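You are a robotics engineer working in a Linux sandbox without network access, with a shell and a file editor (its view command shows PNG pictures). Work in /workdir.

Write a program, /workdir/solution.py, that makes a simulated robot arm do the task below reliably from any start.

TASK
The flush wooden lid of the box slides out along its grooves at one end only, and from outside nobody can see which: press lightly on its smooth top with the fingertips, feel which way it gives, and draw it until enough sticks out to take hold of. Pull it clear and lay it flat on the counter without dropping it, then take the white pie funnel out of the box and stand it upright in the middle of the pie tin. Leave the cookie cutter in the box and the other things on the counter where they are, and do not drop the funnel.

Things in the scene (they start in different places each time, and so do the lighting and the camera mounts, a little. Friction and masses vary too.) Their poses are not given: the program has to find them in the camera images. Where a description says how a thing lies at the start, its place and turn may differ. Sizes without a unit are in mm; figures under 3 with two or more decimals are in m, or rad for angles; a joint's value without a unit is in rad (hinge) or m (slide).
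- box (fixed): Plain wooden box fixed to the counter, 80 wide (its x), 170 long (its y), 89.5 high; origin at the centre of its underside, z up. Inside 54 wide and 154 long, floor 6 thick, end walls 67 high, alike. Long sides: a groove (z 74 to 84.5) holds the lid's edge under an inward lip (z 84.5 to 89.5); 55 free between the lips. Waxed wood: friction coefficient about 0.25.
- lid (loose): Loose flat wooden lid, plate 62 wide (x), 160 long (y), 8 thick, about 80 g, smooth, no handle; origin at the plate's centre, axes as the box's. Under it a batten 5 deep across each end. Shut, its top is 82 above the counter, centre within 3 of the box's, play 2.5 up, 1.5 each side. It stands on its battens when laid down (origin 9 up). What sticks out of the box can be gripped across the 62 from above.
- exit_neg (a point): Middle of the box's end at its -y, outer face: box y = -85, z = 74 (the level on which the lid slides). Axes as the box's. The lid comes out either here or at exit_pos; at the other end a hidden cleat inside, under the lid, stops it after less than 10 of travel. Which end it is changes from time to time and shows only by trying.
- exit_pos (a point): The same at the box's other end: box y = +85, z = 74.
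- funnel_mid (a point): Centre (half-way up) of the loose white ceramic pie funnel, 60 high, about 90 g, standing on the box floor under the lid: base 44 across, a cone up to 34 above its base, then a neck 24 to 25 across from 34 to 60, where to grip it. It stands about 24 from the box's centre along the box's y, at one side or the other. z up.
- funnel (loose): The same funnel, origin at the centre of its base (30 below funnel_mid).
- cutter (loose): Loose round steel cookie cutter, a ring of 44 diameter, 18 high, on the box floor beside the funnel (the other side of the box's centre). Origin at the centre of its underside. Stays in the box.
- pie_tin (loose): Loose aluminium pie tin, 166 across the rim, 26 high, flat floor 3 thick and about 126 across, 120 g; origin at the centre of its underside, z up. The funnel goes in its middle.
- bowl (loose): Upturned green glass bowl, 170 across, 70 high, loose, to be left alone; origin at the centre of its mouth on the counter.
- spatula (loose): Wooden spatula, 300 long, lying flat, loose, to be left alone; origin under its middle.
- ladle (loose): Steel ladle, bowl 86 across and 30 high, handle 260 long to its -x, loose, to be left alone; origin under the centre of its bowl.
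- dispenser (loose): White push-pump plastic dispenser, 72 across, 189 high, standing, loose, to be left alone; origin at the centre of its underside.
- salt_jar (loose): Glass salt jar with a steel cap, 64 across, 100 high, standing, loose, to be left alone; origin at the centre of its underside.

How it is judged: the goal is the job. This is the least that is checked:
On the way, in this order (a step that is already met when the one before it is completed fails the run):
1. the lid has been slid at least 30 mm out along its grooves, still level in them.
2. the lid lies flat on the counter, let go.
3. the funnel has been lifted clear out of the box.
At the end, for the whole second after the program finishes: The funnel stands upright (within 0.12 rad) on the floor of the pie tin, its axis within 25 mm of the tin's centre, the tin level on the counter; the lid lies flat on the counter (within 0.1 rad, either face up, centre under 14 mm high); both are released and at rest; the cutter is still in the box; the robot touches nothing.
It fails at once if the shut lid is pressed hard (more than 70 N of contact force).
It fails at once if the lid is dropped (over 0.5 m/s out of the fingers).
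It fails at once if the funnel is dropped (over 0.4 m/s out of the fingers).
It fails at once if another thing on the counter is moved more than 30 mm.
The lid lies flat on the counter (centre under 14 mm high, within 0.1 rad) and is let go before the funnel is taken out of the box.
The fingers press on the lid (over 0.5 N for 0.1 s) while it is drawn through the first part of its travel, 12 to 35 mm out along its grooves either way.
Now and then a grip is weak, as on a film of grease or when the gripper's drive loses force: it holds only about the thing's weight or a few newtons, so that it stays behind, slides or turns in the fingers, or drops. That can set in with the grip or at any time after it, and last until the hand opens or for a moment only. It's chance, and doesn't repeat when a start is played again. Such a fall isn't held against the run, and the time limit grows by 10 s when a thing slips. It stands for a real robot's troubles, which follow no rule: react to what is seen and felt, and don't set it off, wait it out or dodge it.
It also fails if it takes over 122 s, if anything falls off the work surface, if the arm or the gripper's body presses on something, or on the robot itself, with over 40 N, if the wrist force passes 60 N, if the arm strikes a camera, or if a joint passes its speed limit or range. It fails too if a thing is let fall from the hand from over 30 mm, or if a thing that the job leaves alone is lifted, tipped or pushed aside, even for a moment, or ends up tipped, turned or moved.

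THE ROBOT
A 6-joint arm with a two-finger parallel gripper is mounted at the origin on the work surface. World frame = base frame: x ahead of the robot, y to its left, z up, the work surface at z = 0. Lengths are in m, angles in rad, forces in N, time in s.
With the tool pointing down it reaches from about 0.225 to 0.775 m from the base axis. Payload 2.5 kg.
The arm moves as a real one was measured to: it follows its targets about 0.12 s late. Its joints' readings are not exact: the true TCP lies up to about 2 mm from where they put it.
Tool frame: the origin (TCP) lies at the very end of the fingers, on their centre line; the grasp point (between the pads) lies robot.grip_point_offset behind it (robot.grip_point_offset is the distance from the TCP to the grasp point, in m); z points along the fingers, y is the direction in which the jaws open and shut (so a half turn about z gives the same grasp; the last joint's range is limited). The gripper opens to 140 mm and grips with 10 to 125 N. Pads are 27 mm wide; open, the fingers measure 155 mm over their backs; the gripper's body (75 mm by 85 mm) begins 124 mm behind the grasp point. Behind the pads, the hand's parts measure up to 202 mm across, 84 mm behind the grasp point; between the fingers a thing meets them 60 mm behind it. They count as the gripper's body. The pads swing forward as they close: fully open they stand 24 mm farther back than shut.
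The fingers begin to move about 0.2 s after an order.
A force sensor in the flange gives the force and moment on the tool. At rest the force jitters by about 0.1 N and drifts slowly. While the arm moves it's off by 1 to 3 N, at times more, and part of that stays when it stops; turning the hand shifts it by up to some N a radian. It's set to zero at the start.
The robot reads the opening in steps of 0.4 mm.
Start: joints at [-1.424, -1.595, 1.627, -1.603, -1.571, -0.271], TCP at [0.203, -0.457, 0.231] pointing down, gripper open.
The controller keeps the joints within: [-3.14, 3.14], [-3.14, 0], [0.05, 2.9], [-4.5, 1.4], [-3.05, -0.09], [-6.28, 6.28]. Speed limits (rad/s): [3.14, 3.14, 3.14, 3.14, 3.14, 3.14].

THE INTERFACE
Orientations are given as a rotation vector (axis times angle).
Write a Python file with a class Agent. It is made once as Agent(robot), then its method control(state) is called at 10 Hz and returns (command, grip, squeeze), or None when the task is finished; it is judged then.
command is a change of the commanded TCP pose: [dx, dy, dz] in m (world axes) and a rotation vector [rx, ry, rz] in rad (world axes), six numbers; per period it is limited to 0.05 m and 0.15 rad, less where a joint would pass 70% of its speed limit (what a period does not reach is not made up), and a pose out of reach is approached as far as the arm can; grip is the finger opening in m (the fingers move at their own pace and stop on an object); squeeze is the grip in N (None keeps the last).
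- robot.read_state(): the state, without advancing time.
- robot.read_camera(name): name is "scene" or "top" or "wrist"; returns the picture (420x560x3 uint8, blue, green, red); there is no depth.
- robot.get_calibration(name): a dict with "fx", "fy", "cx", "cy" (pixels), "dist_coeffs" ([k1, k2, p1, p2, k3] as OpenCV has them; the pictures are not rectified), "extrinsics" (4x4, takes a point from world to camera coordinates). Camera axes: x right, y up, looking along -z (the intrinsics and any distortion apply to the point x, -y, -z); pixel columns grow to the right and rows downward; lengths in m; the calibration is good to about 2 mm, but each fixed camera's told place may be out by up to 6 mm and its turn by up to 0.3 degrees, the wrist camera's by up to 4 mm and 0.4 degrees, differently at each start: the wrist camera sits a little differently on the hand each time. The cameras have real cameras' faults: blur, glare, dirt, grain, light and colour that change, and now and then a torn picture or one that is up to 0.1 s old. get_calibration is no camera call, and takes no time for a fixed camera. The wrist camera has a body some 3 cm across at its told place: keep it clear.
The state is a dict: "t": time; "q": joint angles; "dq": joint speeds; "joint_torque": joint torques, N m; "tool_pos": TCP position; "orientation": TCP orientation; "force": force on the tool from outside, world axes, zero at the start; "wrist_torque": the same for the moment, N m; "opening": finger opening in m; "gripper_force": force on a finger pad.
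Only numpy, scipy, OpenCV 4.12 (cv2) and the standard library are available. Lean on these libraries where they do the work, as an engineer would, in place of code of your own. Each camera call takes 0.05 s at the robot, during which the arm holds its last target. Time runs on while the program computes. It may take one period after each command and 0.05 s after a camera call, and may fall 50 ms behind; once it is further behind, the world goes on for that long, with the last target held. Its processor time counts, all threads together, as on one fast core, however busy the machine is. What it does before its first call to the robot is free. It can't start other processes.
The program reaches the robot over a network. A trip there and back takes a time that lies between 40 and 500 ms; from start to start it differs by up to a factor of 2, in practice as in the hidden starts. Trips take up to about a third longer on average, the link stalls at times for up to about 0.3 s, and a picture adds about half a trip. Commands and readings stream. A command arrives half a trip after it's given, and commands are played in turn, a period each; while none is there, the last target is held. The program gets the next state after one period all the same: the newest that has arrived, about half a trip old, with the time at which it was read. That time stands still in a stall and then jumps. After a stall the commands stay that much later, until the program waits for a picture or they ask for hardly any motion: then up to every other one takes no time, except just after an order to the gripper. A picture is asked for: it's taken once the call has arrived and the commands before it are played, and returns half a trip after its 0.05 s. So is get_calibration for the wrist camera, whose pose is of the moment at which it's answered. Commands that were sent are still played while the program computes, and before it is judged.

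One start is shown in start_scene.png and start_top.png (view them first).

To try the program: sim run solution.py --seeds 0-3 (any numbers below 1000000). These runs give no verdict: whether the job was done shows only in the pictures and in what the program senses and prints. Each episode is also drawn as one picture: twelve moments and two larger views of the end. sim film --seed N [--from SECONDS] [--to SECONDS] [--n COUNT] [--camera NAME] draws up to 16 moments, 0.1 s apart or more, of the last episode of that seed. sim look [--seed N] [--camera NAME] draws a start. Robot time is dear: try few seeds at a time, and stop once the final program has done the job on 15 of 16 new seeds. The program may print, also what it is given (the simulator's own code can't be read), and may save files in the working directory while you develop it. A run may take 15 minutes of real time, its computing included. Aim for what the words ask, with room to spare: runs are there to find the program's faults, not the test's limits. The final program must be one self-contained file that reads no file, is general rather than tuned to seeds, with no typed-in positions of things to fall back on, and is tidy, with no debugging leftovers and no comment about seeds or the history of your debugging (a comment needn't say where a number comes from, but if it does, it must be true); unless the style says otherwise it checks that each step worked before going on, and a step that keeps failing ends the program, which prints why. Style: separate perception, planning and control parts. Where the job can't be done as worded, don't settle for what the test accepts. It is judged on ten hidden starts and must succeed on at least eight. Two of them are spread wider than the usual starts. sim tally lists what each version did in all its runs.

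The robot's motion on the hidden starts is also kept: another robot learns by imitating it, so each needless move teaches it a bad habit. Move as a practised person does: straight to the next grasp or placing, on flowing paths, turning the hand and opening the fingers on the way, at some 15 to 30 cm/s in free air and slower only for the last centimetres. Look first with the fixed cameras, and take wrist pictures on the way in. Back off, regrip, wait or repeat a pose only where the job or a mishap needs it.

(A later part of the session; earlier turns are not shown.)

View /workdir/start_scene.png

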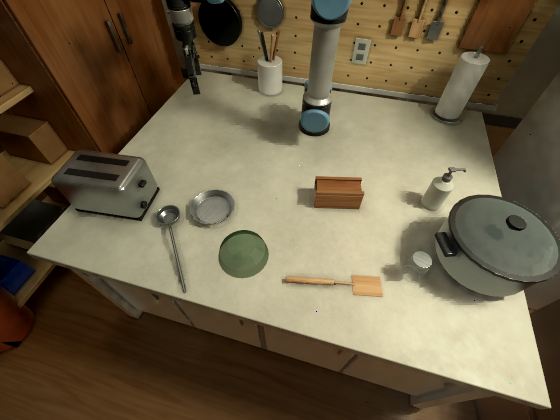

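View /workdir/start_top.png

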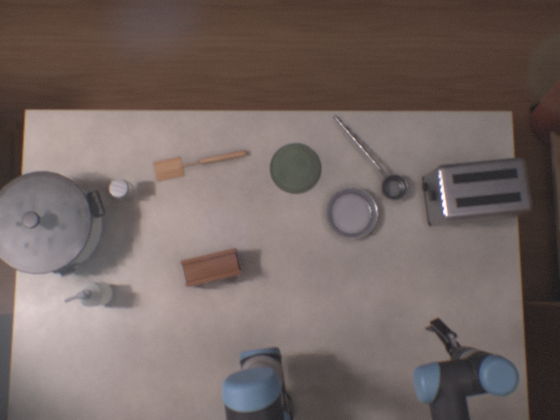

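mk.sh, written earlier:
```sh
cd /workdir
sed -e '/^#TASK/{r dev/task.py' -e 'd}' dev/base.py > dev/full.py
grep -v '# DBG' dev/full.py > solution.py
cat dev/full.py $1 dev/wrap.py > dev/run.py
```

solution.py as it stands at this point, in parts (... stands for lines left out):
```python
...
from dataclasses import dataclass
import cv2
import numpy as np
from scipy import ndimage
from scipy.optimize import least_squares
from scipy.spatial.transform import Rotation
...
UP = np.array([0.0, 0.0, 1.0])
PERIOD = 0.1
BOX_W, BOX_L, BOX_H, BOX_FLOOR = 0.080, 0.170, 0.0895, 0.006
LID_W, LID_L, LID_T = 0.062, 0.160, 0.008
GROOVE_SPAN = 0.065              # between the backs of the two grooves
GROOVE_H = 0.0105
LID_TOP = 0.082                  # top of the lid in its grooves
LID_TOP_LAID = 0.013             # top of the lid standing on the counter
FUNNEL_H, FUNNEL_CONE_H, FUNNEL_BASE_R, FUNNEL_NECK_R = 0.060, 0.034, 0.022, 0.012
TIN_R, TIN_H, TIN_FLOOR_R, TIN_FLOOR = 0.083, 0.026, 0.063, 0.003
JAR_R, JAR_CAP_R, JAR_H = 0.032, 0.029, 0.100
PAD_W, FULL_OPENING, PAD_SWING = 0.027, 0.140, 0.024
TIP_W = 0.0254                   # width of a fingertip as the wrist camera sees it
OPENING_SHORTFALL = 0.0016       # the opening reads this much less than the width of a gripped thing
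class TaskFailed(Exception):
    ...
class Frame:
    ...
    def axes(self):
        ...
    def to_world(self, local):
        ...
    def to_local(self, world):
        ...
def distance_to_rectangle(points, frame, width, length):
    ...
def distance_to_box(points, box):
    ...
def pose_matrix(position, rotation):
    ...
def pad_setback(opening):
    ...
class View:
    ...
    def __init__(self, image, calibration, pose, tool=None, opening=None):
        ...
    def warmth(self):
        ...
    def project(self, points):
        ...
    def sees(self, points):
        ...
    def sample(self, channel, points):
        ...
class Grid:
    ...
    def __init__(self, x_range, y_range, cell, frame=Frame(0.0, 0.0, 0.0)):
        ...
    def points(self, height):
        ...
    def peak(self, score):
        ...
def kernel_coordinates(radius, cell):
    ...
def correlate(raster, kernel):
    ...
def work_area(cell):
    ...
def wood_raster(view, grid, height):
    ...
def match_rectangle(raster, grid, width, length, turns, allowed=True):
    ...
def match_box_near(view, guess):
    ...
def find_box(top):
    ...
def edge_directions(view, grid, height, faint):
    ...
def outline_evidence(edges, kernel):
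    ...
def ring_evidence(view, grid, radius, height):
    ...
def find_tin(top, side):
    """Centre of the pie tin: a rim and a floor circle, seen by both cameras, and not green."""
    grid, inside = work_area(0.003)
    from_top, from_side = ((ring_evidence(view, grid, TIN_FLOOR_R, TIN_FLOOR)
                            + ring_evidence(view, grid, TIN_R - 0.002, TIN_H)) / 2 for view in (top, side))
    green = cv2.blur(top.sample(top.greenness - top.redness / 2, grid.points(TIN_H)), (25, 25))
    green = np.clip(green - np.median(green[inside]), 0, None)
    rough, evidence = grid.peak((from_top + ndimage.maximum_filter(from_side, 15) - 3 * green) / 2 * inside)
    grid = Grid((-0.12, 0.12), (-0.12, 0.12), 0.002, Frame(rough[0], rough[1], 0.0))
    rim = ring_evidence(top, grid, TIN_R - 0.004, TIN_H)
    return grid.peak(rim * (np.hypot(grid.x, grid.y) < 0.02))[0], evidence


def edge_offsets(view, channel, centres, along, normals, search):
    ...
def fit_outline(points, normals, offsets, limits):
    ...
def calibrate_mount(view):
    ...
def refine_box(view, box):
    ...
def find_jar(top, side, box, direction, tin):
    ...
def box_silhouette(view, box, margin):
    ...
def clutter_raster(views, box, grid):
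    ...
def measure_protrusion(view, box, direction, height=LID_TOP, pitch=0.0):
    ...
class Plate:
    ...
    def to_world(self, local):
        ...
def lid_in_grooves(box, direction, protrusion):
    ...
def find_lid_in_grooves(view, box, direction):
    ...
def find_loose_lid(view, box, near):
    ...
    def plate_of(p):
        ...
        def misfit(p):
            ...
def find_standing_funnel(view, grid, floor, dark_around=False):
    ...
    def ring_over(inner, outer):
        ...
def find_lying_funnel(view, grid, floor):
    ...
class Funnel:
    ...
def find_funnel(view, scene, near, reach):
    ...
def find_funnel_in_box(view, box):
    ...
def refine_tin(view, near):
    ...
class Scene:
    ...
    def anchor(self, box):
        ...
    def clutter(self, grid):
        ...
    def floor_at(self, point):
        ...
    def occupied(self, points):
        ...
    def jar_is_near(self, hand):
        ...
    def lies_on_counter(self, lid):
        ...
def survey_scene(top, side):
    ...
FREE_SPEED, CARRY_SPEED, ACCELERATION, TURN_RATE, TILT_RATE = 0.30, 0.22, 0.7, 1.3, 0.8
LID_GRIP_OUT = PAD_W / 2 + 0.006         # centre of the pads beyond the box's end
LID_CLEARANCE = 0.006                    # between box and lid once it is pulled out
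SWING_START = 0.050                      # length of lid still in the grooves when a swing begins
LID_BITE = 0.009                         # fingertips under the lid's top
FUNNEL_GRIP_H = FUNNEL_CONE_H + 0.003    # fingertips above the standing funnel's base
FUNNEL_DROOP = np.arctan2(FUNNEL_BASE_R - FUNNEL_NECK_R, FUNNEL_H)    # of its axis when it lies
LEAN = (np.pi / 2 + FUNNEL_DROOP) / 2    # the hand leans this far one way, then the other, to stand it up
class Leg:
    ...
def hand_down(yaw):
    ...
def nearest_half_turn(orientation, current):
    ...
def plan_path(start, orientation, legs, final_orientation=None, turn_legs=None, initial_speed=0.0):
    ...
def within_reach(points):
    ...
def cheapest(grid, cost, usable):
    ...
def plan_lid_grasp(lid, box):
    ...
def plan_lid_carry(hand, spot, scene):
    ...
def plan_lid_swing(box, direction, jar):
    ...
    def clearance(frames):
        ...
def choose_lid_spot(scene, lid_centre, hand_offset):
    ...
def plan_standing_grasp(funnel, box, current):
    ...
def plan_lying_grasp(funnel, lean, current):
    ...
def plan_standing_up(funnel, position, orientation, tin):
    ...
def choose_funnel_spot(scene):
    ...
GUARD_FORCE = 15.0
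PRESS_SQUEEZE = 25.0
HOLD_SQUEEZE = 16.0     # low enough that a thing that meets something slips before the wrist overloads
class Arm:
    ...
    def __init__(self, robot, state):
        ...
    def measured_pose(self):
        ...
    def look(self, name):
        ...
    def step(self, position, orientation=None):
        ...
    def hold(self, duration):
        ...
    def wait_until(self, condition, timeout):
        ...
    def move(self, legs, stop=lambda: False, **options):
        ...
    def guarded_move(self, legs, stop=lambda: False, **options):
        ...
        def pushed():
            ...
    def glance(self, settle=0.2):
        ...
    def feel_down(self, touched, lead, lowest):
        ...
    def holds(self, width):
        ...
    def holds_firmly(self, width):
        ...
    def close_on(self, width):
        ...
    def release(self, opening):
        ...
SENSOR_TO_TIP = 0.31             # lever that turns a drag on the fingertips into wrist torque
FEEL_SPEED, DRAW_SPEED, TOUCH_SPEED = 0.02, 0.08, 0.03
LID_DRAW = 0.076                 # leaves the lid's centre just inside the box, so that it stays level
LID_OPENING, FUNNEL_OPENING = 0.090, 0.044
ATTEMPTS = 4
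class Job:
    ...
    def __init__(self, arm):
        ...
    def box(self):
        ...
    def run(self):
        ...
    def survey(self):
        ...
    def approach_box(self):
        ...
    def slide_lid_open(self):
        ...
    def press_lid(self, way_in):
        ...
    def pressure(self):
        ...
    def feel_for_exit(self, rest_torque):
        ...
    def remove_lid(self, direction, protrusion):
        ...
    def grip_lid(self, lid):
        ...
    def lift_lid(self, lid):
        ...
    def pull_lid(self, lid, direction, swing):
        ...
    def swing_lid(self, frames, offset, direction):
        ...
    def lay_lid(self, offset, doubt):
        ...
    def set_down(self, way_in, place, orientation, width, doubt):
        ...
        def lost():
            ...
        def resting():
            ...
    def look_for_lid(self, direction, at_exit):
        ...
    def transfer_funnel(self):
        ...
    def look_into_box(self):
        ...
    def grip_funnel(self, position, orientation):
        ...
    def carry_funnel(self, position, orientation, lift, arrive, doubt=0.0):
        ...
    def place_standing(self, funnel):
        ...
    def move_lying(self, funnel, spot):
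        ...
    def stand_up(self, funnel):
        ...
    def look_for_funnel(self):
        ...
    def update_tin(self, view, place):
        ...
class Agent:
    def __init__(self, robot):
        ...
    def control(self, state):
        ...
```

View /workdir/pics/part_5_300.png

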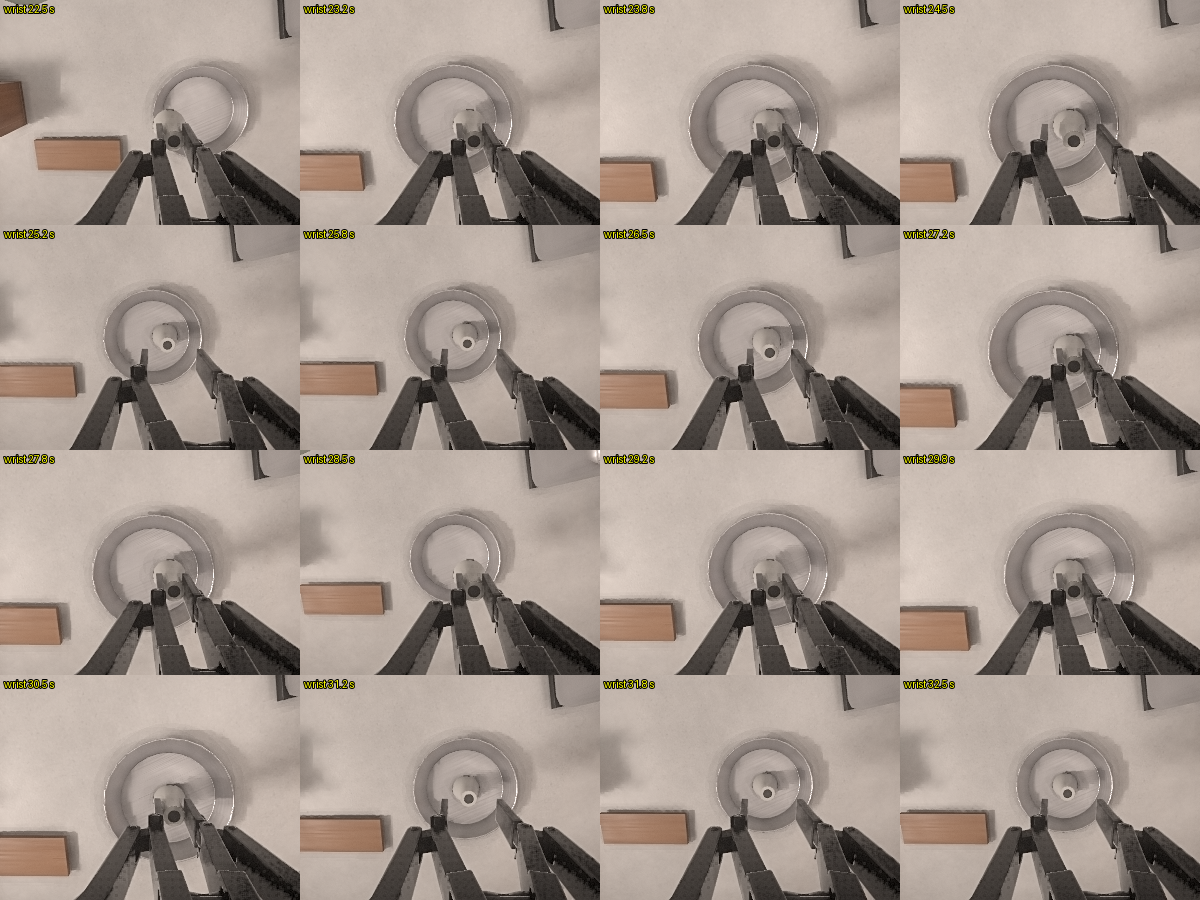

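```bash
cd /workdir && ls dev; ls data | sed 's/[0-9]\+/N/g' | sort | uniq -c; cat dev/u.py; sim run dev/run.py --seeds 300
```

```text
base.py
base_bak.py
exp1.py
full.py
g1.py
g10.py
g11.py
g12.py
g2.py
g3.py
g4.py
g5.py
g6.py
g7.py
g8.py
g9.py
lay.py
m1.py
mis.py
mk.sh
per.py
pics.py
probe.py
run.py
show.py
show1.py
task.py
task1.py
task_bak.py
u.py
wrap.py
      1 eN.pkl
      1 m.png
      2 mN.png
      1 pN.pkl
     22 r_N.pkl
     46 scene_N.png
    120 top_N.png
import sys,pickle; sys.path.insert(0,'/workdir')
sys.path.insert(0,"/workdir/dev")
from full import *
np.set_printoptions(precision=4,suppress=True,linewidth=200)
def T(s): return pose_matrix(s['tool_pos'],Rotation.from_rotvec(s['orientation']))
def load(f):
    log,pics,cal=pickle.load(open(f,'rb')); mount=np.linalg.inv(cal['wrist']['extrinsics']@T(log[0][0]))
    V=[(n,View(im,cal[n],T(s)@mount if n=='wrist' else np.linalg.inv(cal[n]["extrinsics"]),T(s),s["opening"]),s) for n,im,s in pics]
    return log,V,mount
def big(v,k=3): return cv2.resize(((v.image/255.)**.7*255).astype(np.uint8),None,fx=k,fy=k,interpolation=cv2.INTER_CUBIC)
def draw(im,v,P,k=3,closed=True,col=(0,255,0)): cv2.polylines(im,[((v.project(P)+.5)*k-.5).round().astype(np.int32)],closed,col)
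def rect(w,l,z,y=0): return np.array([[-w/2,y-l/2,z],[w/2,y-l/2,z],[w/2,y+l/2,z],[-w/2,y+l/2,z]])
def tile(ims,n):
    ims=list(ims)+[ims[0]*0]*(-len(ims)%n); cv2.imwrite('/workdir/data/m.png',np.vstack([np.hstack(ims[i:i+n]) for i in range(0,len(ims),n)]))
seed 300: ran (33.17 s, 0.24 s of it while the program computed)
  peaks (forces smoothed over 0.04 s; joint_speed as a share of its limit): {'wrist_N': 13.34, 'joint_speed': 0.33}
  printed:
    survey 0.52 0.034 -0.11 0.56 [ 0.457 -0.387  0.   ] 0.72
    /workdir/data/r_795322.pkl
    1.8:0.54/9 3.6:0.52/9 protrusion -1 0.064
    jar [ 0.082 -0.328  0.   ] 0.23
    pulled 0.1659762130834081 0.060799 20.038429498672485
    spot [-0.1        -0.21502379  0.        ] [ 0.39891493 -0.16476208  0.        ]
    set down True False 0.0 [-1.9  0.9  8. ] 14.8833
    in box [-0.003 -0.024  0.006] 0.48
    set down True False 0.4 [0.8 1.6 3.9] 23.5333
    tin moved by [1.11022302e-16 2.00000000e-02 0.00000000e+00] 0.63
    standing [ 0.46021713 -0.38399907  0.003     ] 0.83
    funnel Funnel(base=array([ 0.46021713, -0.38399907,  0.003     ]), heading=None) [ 0.00016435 -0.02014551  0.003     ] 25.3917
    set down True False 0.1 [0.6 1.2 4.4] 29.8917
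    tin moved by [1.11022302e-16 1.11022302e-16 0.00000000e+00] 0.6
    standing [ 0.4603002  -0.36411761  0.003     ] 0.85
    funnel Funnel(base=array([ 0.4603002 , -0.36411761,  0.003     ]), heading=None) [ 0.00024742 -0.00026405  0.003     ] 31.7167
    Done: the lid lies on the counter and the funnel stands in the tin.
seed 300 drawn, picture: /workdir/pics/film_39_300.png
1 run
```

```bash
cd /workdir && cat > dev/t1.py <<'E'
from u import *
import glob,os
ims=[]
for f in sorted(glob.glob('data/r_*.pkl'),key=os.path.getmtime):
    log,V,mount=load(f)
    W=[v for n,v,s in V if n=='wrist']
    top,side=V[0][1],V[1][1]
    if len(W)<5: continue
    sc=survey_scene(top,side)
    if sc is None: continue
    m=calibrate_mount(W[0])
    if m is None: continue
    for w in W: w.pose=w.tool@m
    b=refine_box(W[0],sc.box); t0=sc.tin.copy(); sc.anchor(b)
    c,e=refine_tin(W[-1],sc.tin)
    c2,e2=refine_tin(top,sc.tin)
    print(f[-10:],'tin',sc.tin[:2],'shift',((sc.tin-t0)*1e3).round(0)[:2],'err',((c-sc.tin)*1e3).round(0)[:2],round(e,2),'alt',((c-c2)*1e3).round(0)[:2])
    im=big(top,5); a=np.linspace(0,6.29,60); C=np.c_[np.cos(a),np.sin(a),0*a]
    draw(im,top,sc.tin+C*TIN_R+TIN_H*UP,5,col=(0,0,255)); 
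    p=(top.project(c)*5).astype(int); ims.append(im[p[1]-130:p[1]+130,p[0]-130:p[0]+130])
tile(ims,5)
E
PYTHONPATH=dev python3 dev/t1.py | grep -v survey
```

View /workdir/data/m.png

```text
Traceback (most recent call last):
  File "/workdir/dev/t1.py", line 1, in <module>
    from u import *
  File "/workdir/dev/u.py", line 3, in <module>
    from full import *
  File "/workdir/dev/full.py", line 8, in <module>
    import cv2
ModuleNotFoundError: No module named 'cv2'
```

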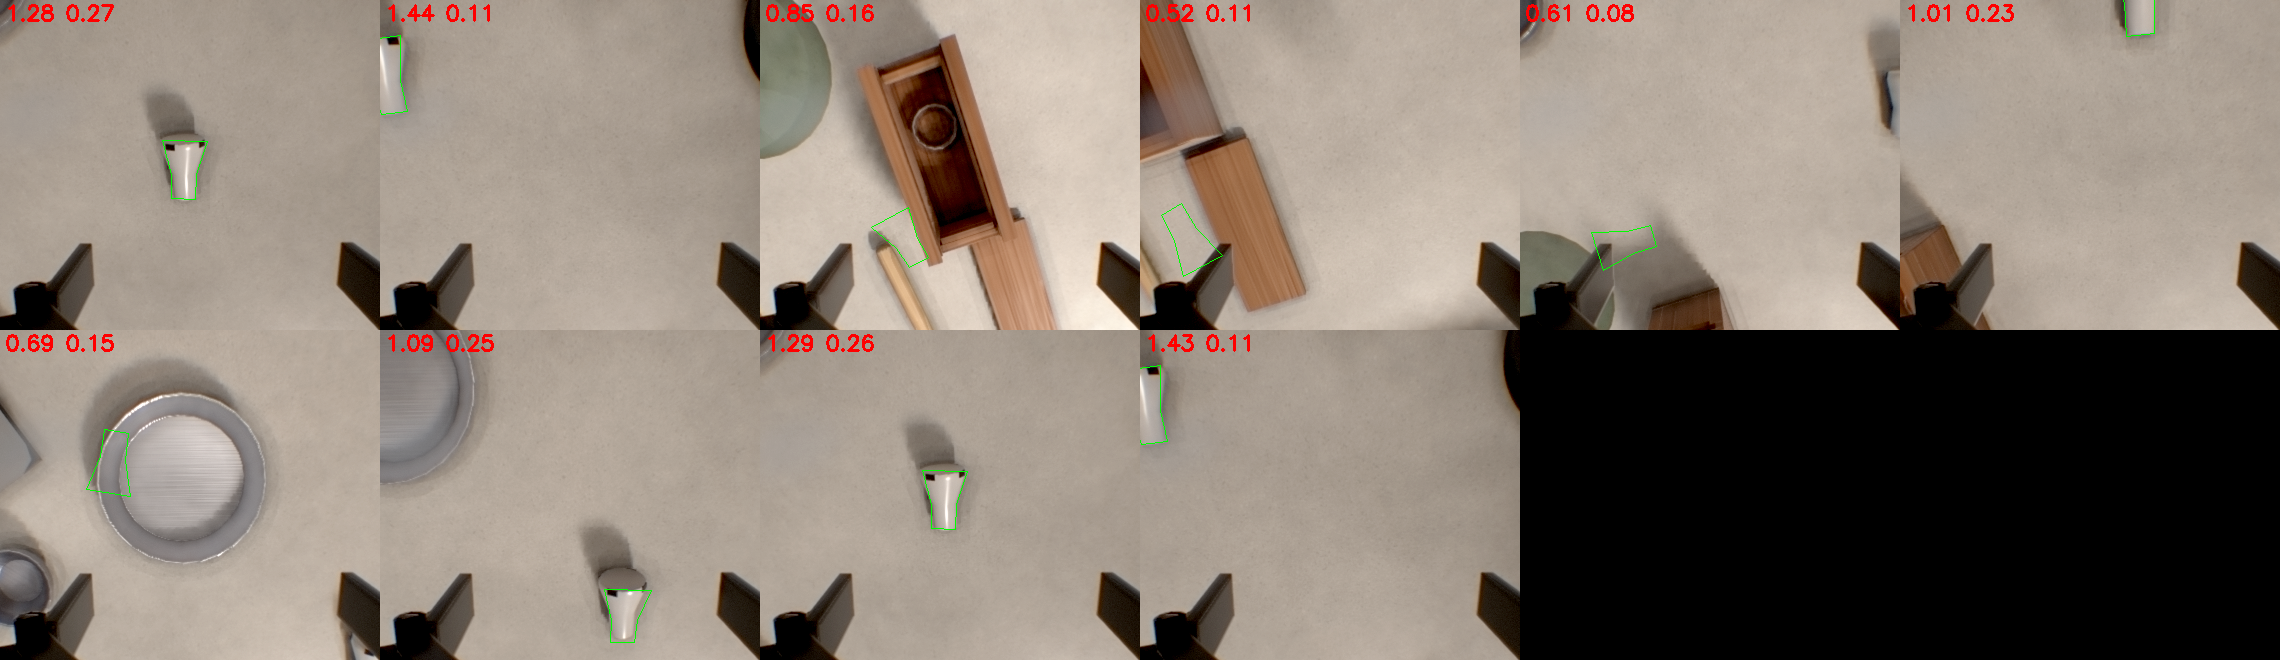

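```bash
cd /workdir && python3 dev/t1.py | grep -v survey
```

View /workdir/data/m.png

```text
403717.pkl tin [ 0.6672 -0.2187] shift [2. 9.] err [-2.  0.] 0.59 alt [-4.  0.]
305819.pkl tin [ 0.5044 -0.4102] shift [-2.  1.] err [-4.  0.] 0.61 alt [-4. -6.]
847560.pkl tin [ 0.461  -0.2384] shift [3. 5.] err [-4.  2.] 0.61 alt [2. 6.]
357540.pkl tin [ 0.583  -0.2691] shift [  9. -10.] err [2. 2.] 0.68 alt [8. 0.]
079968.pkl tin [ 0.4609 -0.4232] shift [1. 1.] err [-16.  68.] 0.1 alt [-12.  70.]
652204.pkl tin [ 0.3858 -0.3377] shift [2. 5.] err [2. 2.] 0.61 alt [8. 4.]
096830.pkl tin [ 0.456  -0.4225] shift [4. 1.] err [28. 64.] 0.0 alt [38. 52.]
710957.pkl tin [ 0.4826 -0.3931] shift [6. 4.] err [-12.   4.] 0.51 alt [-6.  4.]
328887.pkl tin [ 0.5621 -0.3462] shift [ 2. -0.] err [6. 0.] 0.57 alt [18.  2.]
392416.pkl tin [ 0.5636 -0.3492] shift [-2. -0.] err [22. 24.] 0.08 alt [20. 22.]
742616.pkl tin [ 0.4705 -0.2635] shift [-6.  2.] err [ 22. -32.] 0.1 alt [ 14. -46.]
661746.pkl tin [ 0.4635 -0.4254] shift [2. 6.] err [42. 54.] 0.1 alt [52. 50.]
193405.pkl tin [ 0.4715 -0.4067] shift [1. 4.] err [0. 4.] 0.48 alt [-2.  2.]
290878.pkl tin [ 0.4989 -0.2768] shift [ 3. -1.] err [-2. -2.] 0.59 alt [-2. -4.]
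176866.pkl tin [ 0.4731 -0.245 ] shift [ 4. -5.] err [0. 0.] 0.57 alt [0. 0.]
954923.pkl tin [ 0.4129 -0.3097] shift [8. 7.] err [-4. -8.] 0.61 alt [0. 0.]
881274.pkl tin [ 0.4415 -0.2504] shift [ 2. -2.] err [0. 6.] 0.49 alt [10.  2.]
631182.pkl tin [ 0.4874 -0.256 ] shift [4. 2.] err [-4.  2.] 0.59 alt [2. 6.]
320525.pkl tin [ 0.4203 -0.4142] shift [-3.  9.] err [-2. -2.] 0.6 alt [-2. -2.]
088782.pkl tin [ 0.4138 -0.2814] shift [8. 3.] err [-2.  8.] 0.53 alt [4. 0.]
995731.pkl tin [ 0.4146 -0.4678] shift [11.  3.] err [-2.  0.] 0.71 alt [-2. -2.]
243455.pkl tin [ 0.4986 -0.3994] shift [9. 6.] err [-6. -4.] 0.67 alt [-6. -6.]
795322.pkl tin [ 0.4601 -0.3839] shift [3. 3.] err [ 0. 20.] 0.61 alt [ 0. -2.]
```

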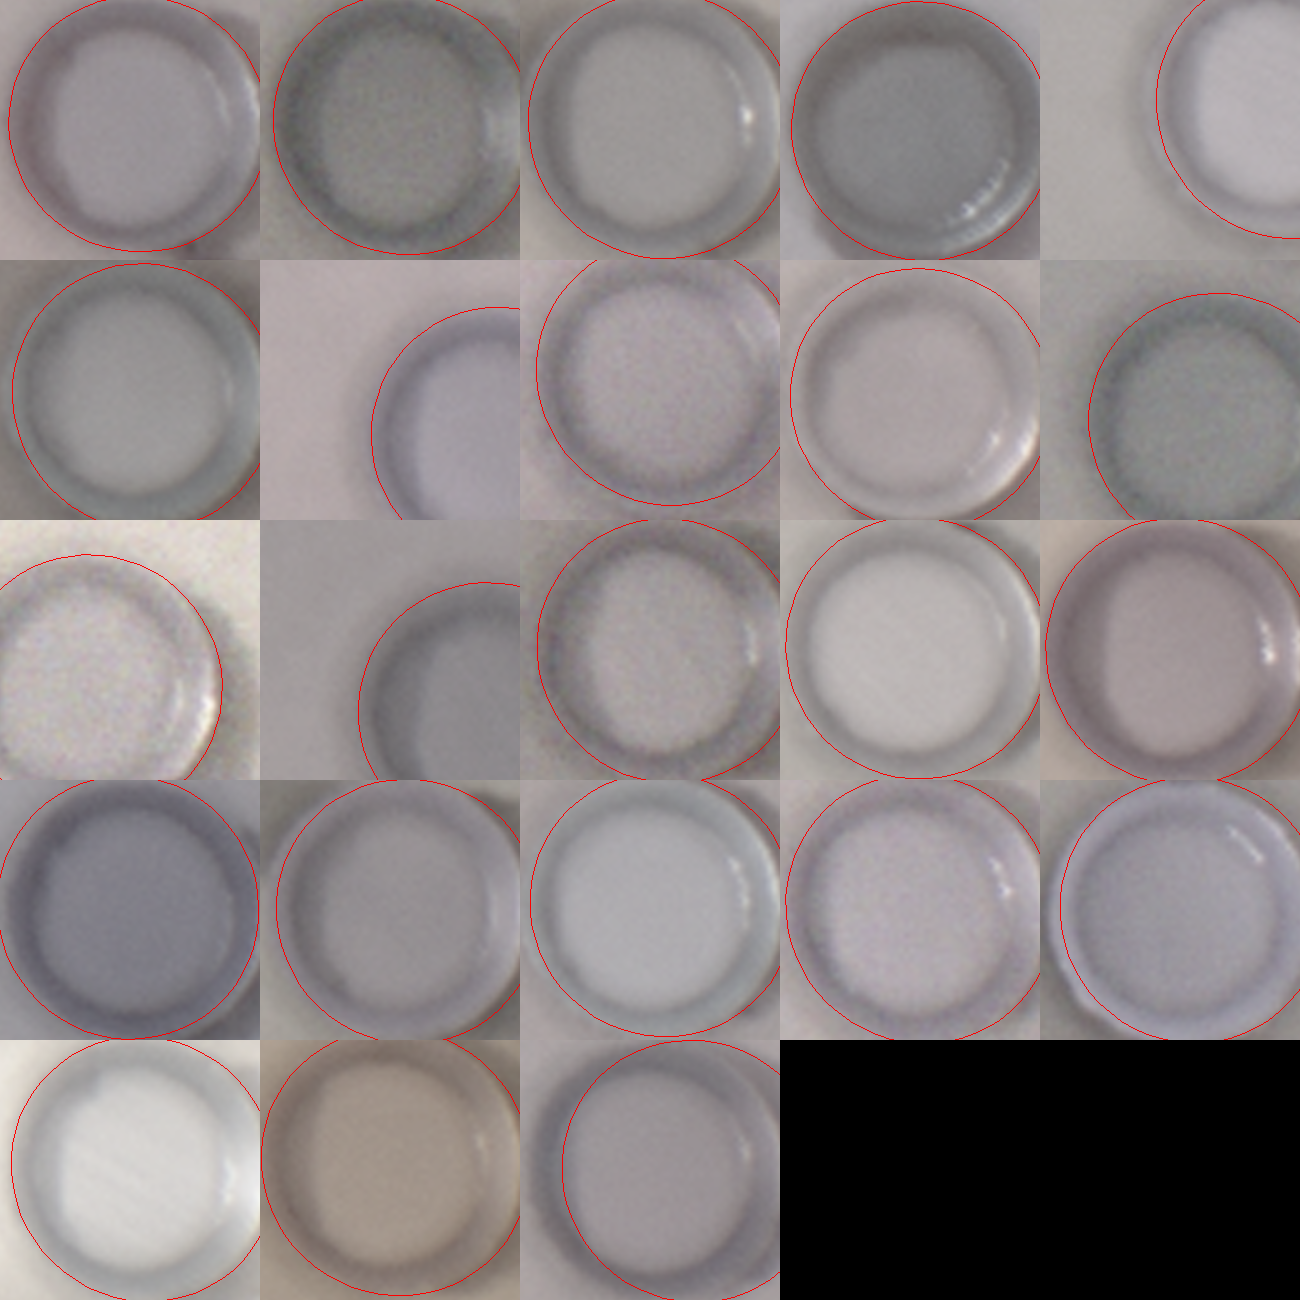

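```bash
cd /workdir && cat > dev/t2.py <<'E'
from u import *
import glob,os
D=[]
for f in sorted(glob.glob('data/r_*.pkl'),key=os.path.getmtime):
    log,V,mount=load(f)
    W=[v for n,v,s in V if n=='wrist']
    top,side=V[0][1],V[1][1]
    if len(W)<5: continue
    sc=survey_scene(top,side)
    if sc is None: continue
    m=calibrate_mount(W[0])
    if m is None: continue
    for w in W: w.pose=w.tool@m
    b=refine_box(W[0],sc.box); sc.anchor(b)
    c,e=refine_tin(W[-1],sc.tin)
    if e<0.4: continue
    D.append((f,top,side,W,sc,c))
def ev(name,fn):
    E=np.array([(fn(*d)-d[-1])[:2] for d in D])*1e3
    n=np.linalg.norm(E,axis=1); print(f'{name:28s} mean',E.mean(0).round(1),'rms %.1f max %.1f'%(np.sqrt((n**2).mean()),n.max()),n.round(0).astype(int))
def G(sc): return Grid((-0.13,0.13),(-0.13,0.13),0.002,Frame(sc.tin[0],sc.tin[1],0))
def pk(g,s): return g.peak(s*(np.hypot(g.x,g.y)<0.035))[0]
ev('now',lambda f,t,s,W,sc,c: sc.tin)
for r in (0.079,0.082):
  for wf in (0,0.3,0.5,1,100):
    for ws in (0,0.5,1):
      def fn(f,t,s,W,sc,c):
        g=G(sc); e=lambda v: ring_evidence(v,g,r,TIN_H)+wf*ring_evidence(v,g,TIN_FLOOR_R,TIN_FLOOR)
        return pk(g,e(t)+ws*ndimage.gaussian_filter(e(s),2))
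      ev(f'r{r} wf{wf} ws{ws}',fn)
for i in range(4):
    print(i,[ (round(float(np.linalg.norm(refine_tin(W[i],sc.tin)[0]-c)*1e3)),round(refine_tin(W[i],sc.tin)[1],2)) for f,t,s,W,sc,c in D])
E
python3 dev/t2.py | grep -v survey
```

```text
now                          mean [ 1.9 -1.9] rms 7.2 max 20.0 [ 2  4  4  3  3 13  6  4  3  0  9  6  4  3  8  2  7 20]
r0.079 wf0 ws0               mean [ 2.  -1.8] rms 7.2 max 20.1 [ 2  4  4  3  3 13  6  3  2  0  9  6  4  3  8  2  7 20]
r0.079 wf0 ws0.5             mean [ 0.9 -1.9] rms 5.4 max 12.6 [ 2  4  4  3  3 13  6  4  2  0  2  6  3  0 13  3  6  0]
r0.079 wf0 ws1               mean [-0.2 -1.8] rms 5.9 max 12.6 [ 2  4  8  4  3 13  6  2  2  2  3  8  3  2 13  3  6  0]
r0.079 wf0.3 ws0             mean [ 1.1 -0.6] rms 5.1 max 12.6 [ 2  4  4  4  3 13  8  3  3  0  2  6  4  3  6  2  7  0]
r0.079 wf0.3 ws0.5           mean [ 1.  -0.6] rms 5.0 max 10.8 [ 2  4  4  6  3 11  8  2  2  0  2  6  2  3  8  2  7  0]
r0.079 wf0.3 ws1             mean [ 0.4 -0.7] rms 5.2 max 10.8 [ 2  4  3  6  3 11  8  2  2  0  2 10  2  2  8  2  6  0]
r0.079 wf0.5 ws0             mean [ 0.9 -0.8] rms 5.1 max 11.7 [ 2  4  4  4  3 12  8  2  3  0  2  8  4  3  6  2  7  0]
r0.079 wf0.5 ws0.5           mean [ 0.9 -0.6] rms 5.1 max 10.8 [ 2  4  4  6  3 11  8  2  2  0  2  7  2  3  8  2  7  0]
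r0.079 wf0.5 ws1             mean [ 0.7 -0. ] rms 6.0 max 13.4 [ 2 13  3  6  2 11  8  2  2  0  2 10  2  2  8  2  6  0]
r0.079 wf1 ws0               mean [ 1.2 -1. ] rms 8.0 max 24.7 [ 2 13  4  4  3 10  8  2  3  0  2 25  4  3  6  2  7  0]
r0.079 wf1 ws0.5             mean [0.8 0.4] rms 5.9 max 13.4 [ 2 13  4  8  3  9  8  2  2  0  0  8  2  3  8  2  7  0]
r0.079 wf1 ws1               mean [0.9 0.8] rms 6.2 max 14.6 [ 2 15  4  8  0  9  8  2  2  0  0  9  2  3  8  2  7  3]
r0.079 wf100 ws0             mean [-0.2  5.2] rms 12.3 max 22.1 [ 4 15 14  8 10  8 19 10  4 14  0 22  4 16  6 13 19  0]
r0.079 wf100 ws0.5           mean [1.9 5.6] rms 10.9 max 22.4 [ 4 15 12 14 10  6 12  8  4 10  2 22  4 12  8  9 17  3]
r0.079 wf100 ws1             mean [1.1 7. ] rms 9.9 max 16.5 [10 16 10 13  8  6 10  8  4  0  2  8 12 12 10  9 16  3]
r0.082 wf0 ws0               mean [ -0.1 -12.6] rms 20.5 max 38.5 [ 4  4 26  0  4 14 37 36 16  2 21 38 20 22  3  4 23 20]
r0.082 wf0 ws0.5             mean [ 1. -1.] rms 7.5 max 18.1 [ 4  6  4  0  4 14 12  3  2  2  0 12 18  4  3  3  7  3]
r0.082 wf0 ws1               mean [ 1.2 -0.4] rms 6.1 max 14.6 [ 4  6  6  0  4 15  7  3  3  2  3 12  6  2  3  3  7  3]
r0.082 wf0.3 ws0             mean [ 0.4 -4.4] rms 14.9 max 36.5 [ 4  4 24  2  4 16 35  3  3  2  0 36 21  3  2  3  8  2]
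r0.082 wf0.3 ws0.5           mean [ 0.9 -0.2] rms 6.5 max 16.1 [ 4  6  6  2  2 16 10  3  4  2  2 12  6  4  2  3  7  3]
r0.082 wf0.3 ws1             mean [ 1.6 -0. ] rms 6.2 max 16.1 [ 4  6  4  0  2 16  7  3  4  2  2 12  6  4  3  3  7  3]
r0.082 wf0.5 ws0             mean [ 0.6 -2.8] rms 12.3 max 36.5 [ 4  4 24  3  2 16 18  3  3  2  0 36  6  3  2  3  8  2]
r0.082 wf0.5 ws0.5           mean [ 0.8 -0.1] rms 6.3 max 16.1 [ 4  6  6  2  2 16 10  3  4  0  2 11  6  4  2  3  7  3]
r0.082 wf0.5 ws1             mean [1.9 0.4] rms 6.4 max 16.1 [ 4  6  6  9  2 16  7  3  4  2  2 11  6  4  2  3  7  3]
r0.082 wf1 ws0               mean [ 0.1 -0.9] rms 8.3 max 24.3 [ 4  6  6  6  2  7 18  3  3  0  0 24  6  3  2  3  8  2]
r0.082 wf1 ws0.5             mean [1.3 0.4] rms 6.6 max 16.0 [ 4  7  6  9  2 16 10  3  4  0  2 10  4  3  4  3  7  3]
r0.082 wf1 ws1               mean [1.9 1.1] rms 7.2 max 16.0 [ 4 15  6  9  2 16  7  3  4  0  2 11  4  4  4  3  7  3]
r0.082 wf100 ws0             mean [-0.2  5.2] rms 12.3 max 22.1 [ 4 15 14  8 10  8 19 10  4 14  0 22  4 16  6 13 19  0]
r0.082 wf100 ws0.5           mean [1.9 5.6] rms 10.9 max 22.4 [ 4 15 12 14 10  6 12  8  4 10  2 22  4 12  8  9 17  3]
r0.082 wf100 ws1             mean [1.1 6.8] rms 9.7 max 16.5 [10 16 10 13  8  6 10  8  4  0  2  8 12 10 10  9 15  3]
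0 [(53, 0.06), (67, 0.08), (21, 0.24), (59, 0.09), (69, 0.07), (59, 0.08), (70, 0.07), (73, 0.07), (69, 0.08), (70, 0.06), (76, 0.13), (58, 0.16), (70, 0.08), (8, 0.06), (38, 0.02), (69, 0.09), (45, 0.05), (50, 0.05)]
1 [(71, 0.15), (32, 0.05), (68, 0.05), (2, 0.54), (66, 0.04), (59, 0.11), (54, 0.08), (33, 0.09), (3, 0.28), (62, 0.07), (6, 0.28), (43, 0.07), (30, 0.15), (67, 0.08), (69, 0.08), (40, 0.09), (21, 0.07), (24, 0.05)]
2 [(10, 0.31), (57, 0.04), (62, 0.05), (2, 0.55), (52, 0.0), (14, 0.28), (65, 0.06), (66, 0.11), (2, 0.43), (4, 0.43), (0, 0.47), (74, 0.08), (3, 0.48), (67, 0.1), (75, 0.1), (71, 0.05), (64, 0.12), (16, 0.38)]
3 [(67, 0.07), (68, 0.09), (2, 0.46), (6, 0.48), (60, 0.25), (70, 0.19), (64, 0.09), (13, 0.15), (28, 0.25), (70, 0.08), (62, 0.2), (3, 0.33), (64, 0.1), (40, 0.05), (62, 0.15), (40, 0.07), (62, 0.12), (27, 0.1)]
```

```bash
cd /workdir && python3 - <<'E'
s=open('dev/base.py').read()
a='''    grid = Grid((-0.12, 0.12), (-0.12, 0.12), 0.002, Frame(rough[0], rough[1], 0.0))
    rim = ring_evidence(top, grid, TIN_R - 0.004, TIN_H)
    return grid.peak(rim * (np.hypot(grid.x, grid.y) < 0.02))[0], evidence
'''
b='''    grid = Grid((-0.13, 0.13), (-0.13, 0.13), 0.002, Frame(rough[0], rough[1], 0.0))
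    from_top, from_side = (ring_evidence(view, grid, TIN_R - 0.004, TIN_H)
                           + 0.4 * ring_evidence(view, grid, TIN_FLOOR_R, TIN_FLOOR) for view in (top, side))
    rings = from_top + 0.5 * ndimage.gaussian_filter(from_side, 2.0)
    return grid.peak(rings * (np.hypot(grid.x, grid.y) < 0.03))[0], evidence
'''
assert a in s
open('dev/base.py','w').write(s.replace(a,b))
E
sh dev/mk.sh; sed -i '/^for r in/,$d' dev/t2.py; python3 dev/t2.py | grep -v survey; sim run solution.py --seeds 310-313; sim tally | tail -1
```

```text
now                          mean [1.  0.4] rms 6.1 max 10.8 [ 2  4  4  3  3 11  8  2  2  2 11  8  2  3  6  2  9 10]
seed 310: ran (25.61 s, 0.47 s of it while the program computed)
  peaks (forces smoothed over 0.04 s; joint_speed as a share of its limit): {'wrist_N': 10.43, 'joint_speed': 0.51}
  printed:
    Done: the lid lies on the counter and the funnel stands in the tin.
seed 311: ran (27.03 s, 0.3 s of it while the program computed)
  peaks (forces smoothed over 0.04 s; joint_speed as a share of its limit): {'wrist_N': 17.44, 'joint_speed': 0.28}
  printed:
    Done: the lid lies on the counter and the funnel stands in the tin.
seed 312: ran (26.13 s, 0.3 s of it while the program computed)
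  peaks (forces smoothed over 0.04 s; joint_speed as a share of its limit): {'wrist_N': 12.58, 'joint_speed': 0.51}
  printed:
    Done: the lid lies on the counter and the funnel stands in the tin.
seed 313: ran (10.85 s, 0.22 s of it while the program computed)
  peaks (forces smoothed over 0.04 s; joint_speed as a share of its limit): {'wrist_N': 11.5, 'joint_speed': 0.34}
  printed:
    Stopped: the salt jar stands in the lid's way: the lid cannot come out without pushing it
seed 310 drawn, picture: /workdir/pics/film_43_310.png
seed 311 drawn, picture: /workdir/pics/film_43_311.png
seed 312 drawn, picture: /workdir/pics/film_43_312.png
seed 313 drawn, picture: /workdir/pics/film_43_313.png
4 run
version 14, solution.py as it stands: 4 runs, on seeds 310-313; peak wrist force 17 N, highest fall 0 mm, largest shift of a thing to be left alone 0 mm
```

View /workdir/pics/film_43_313.png

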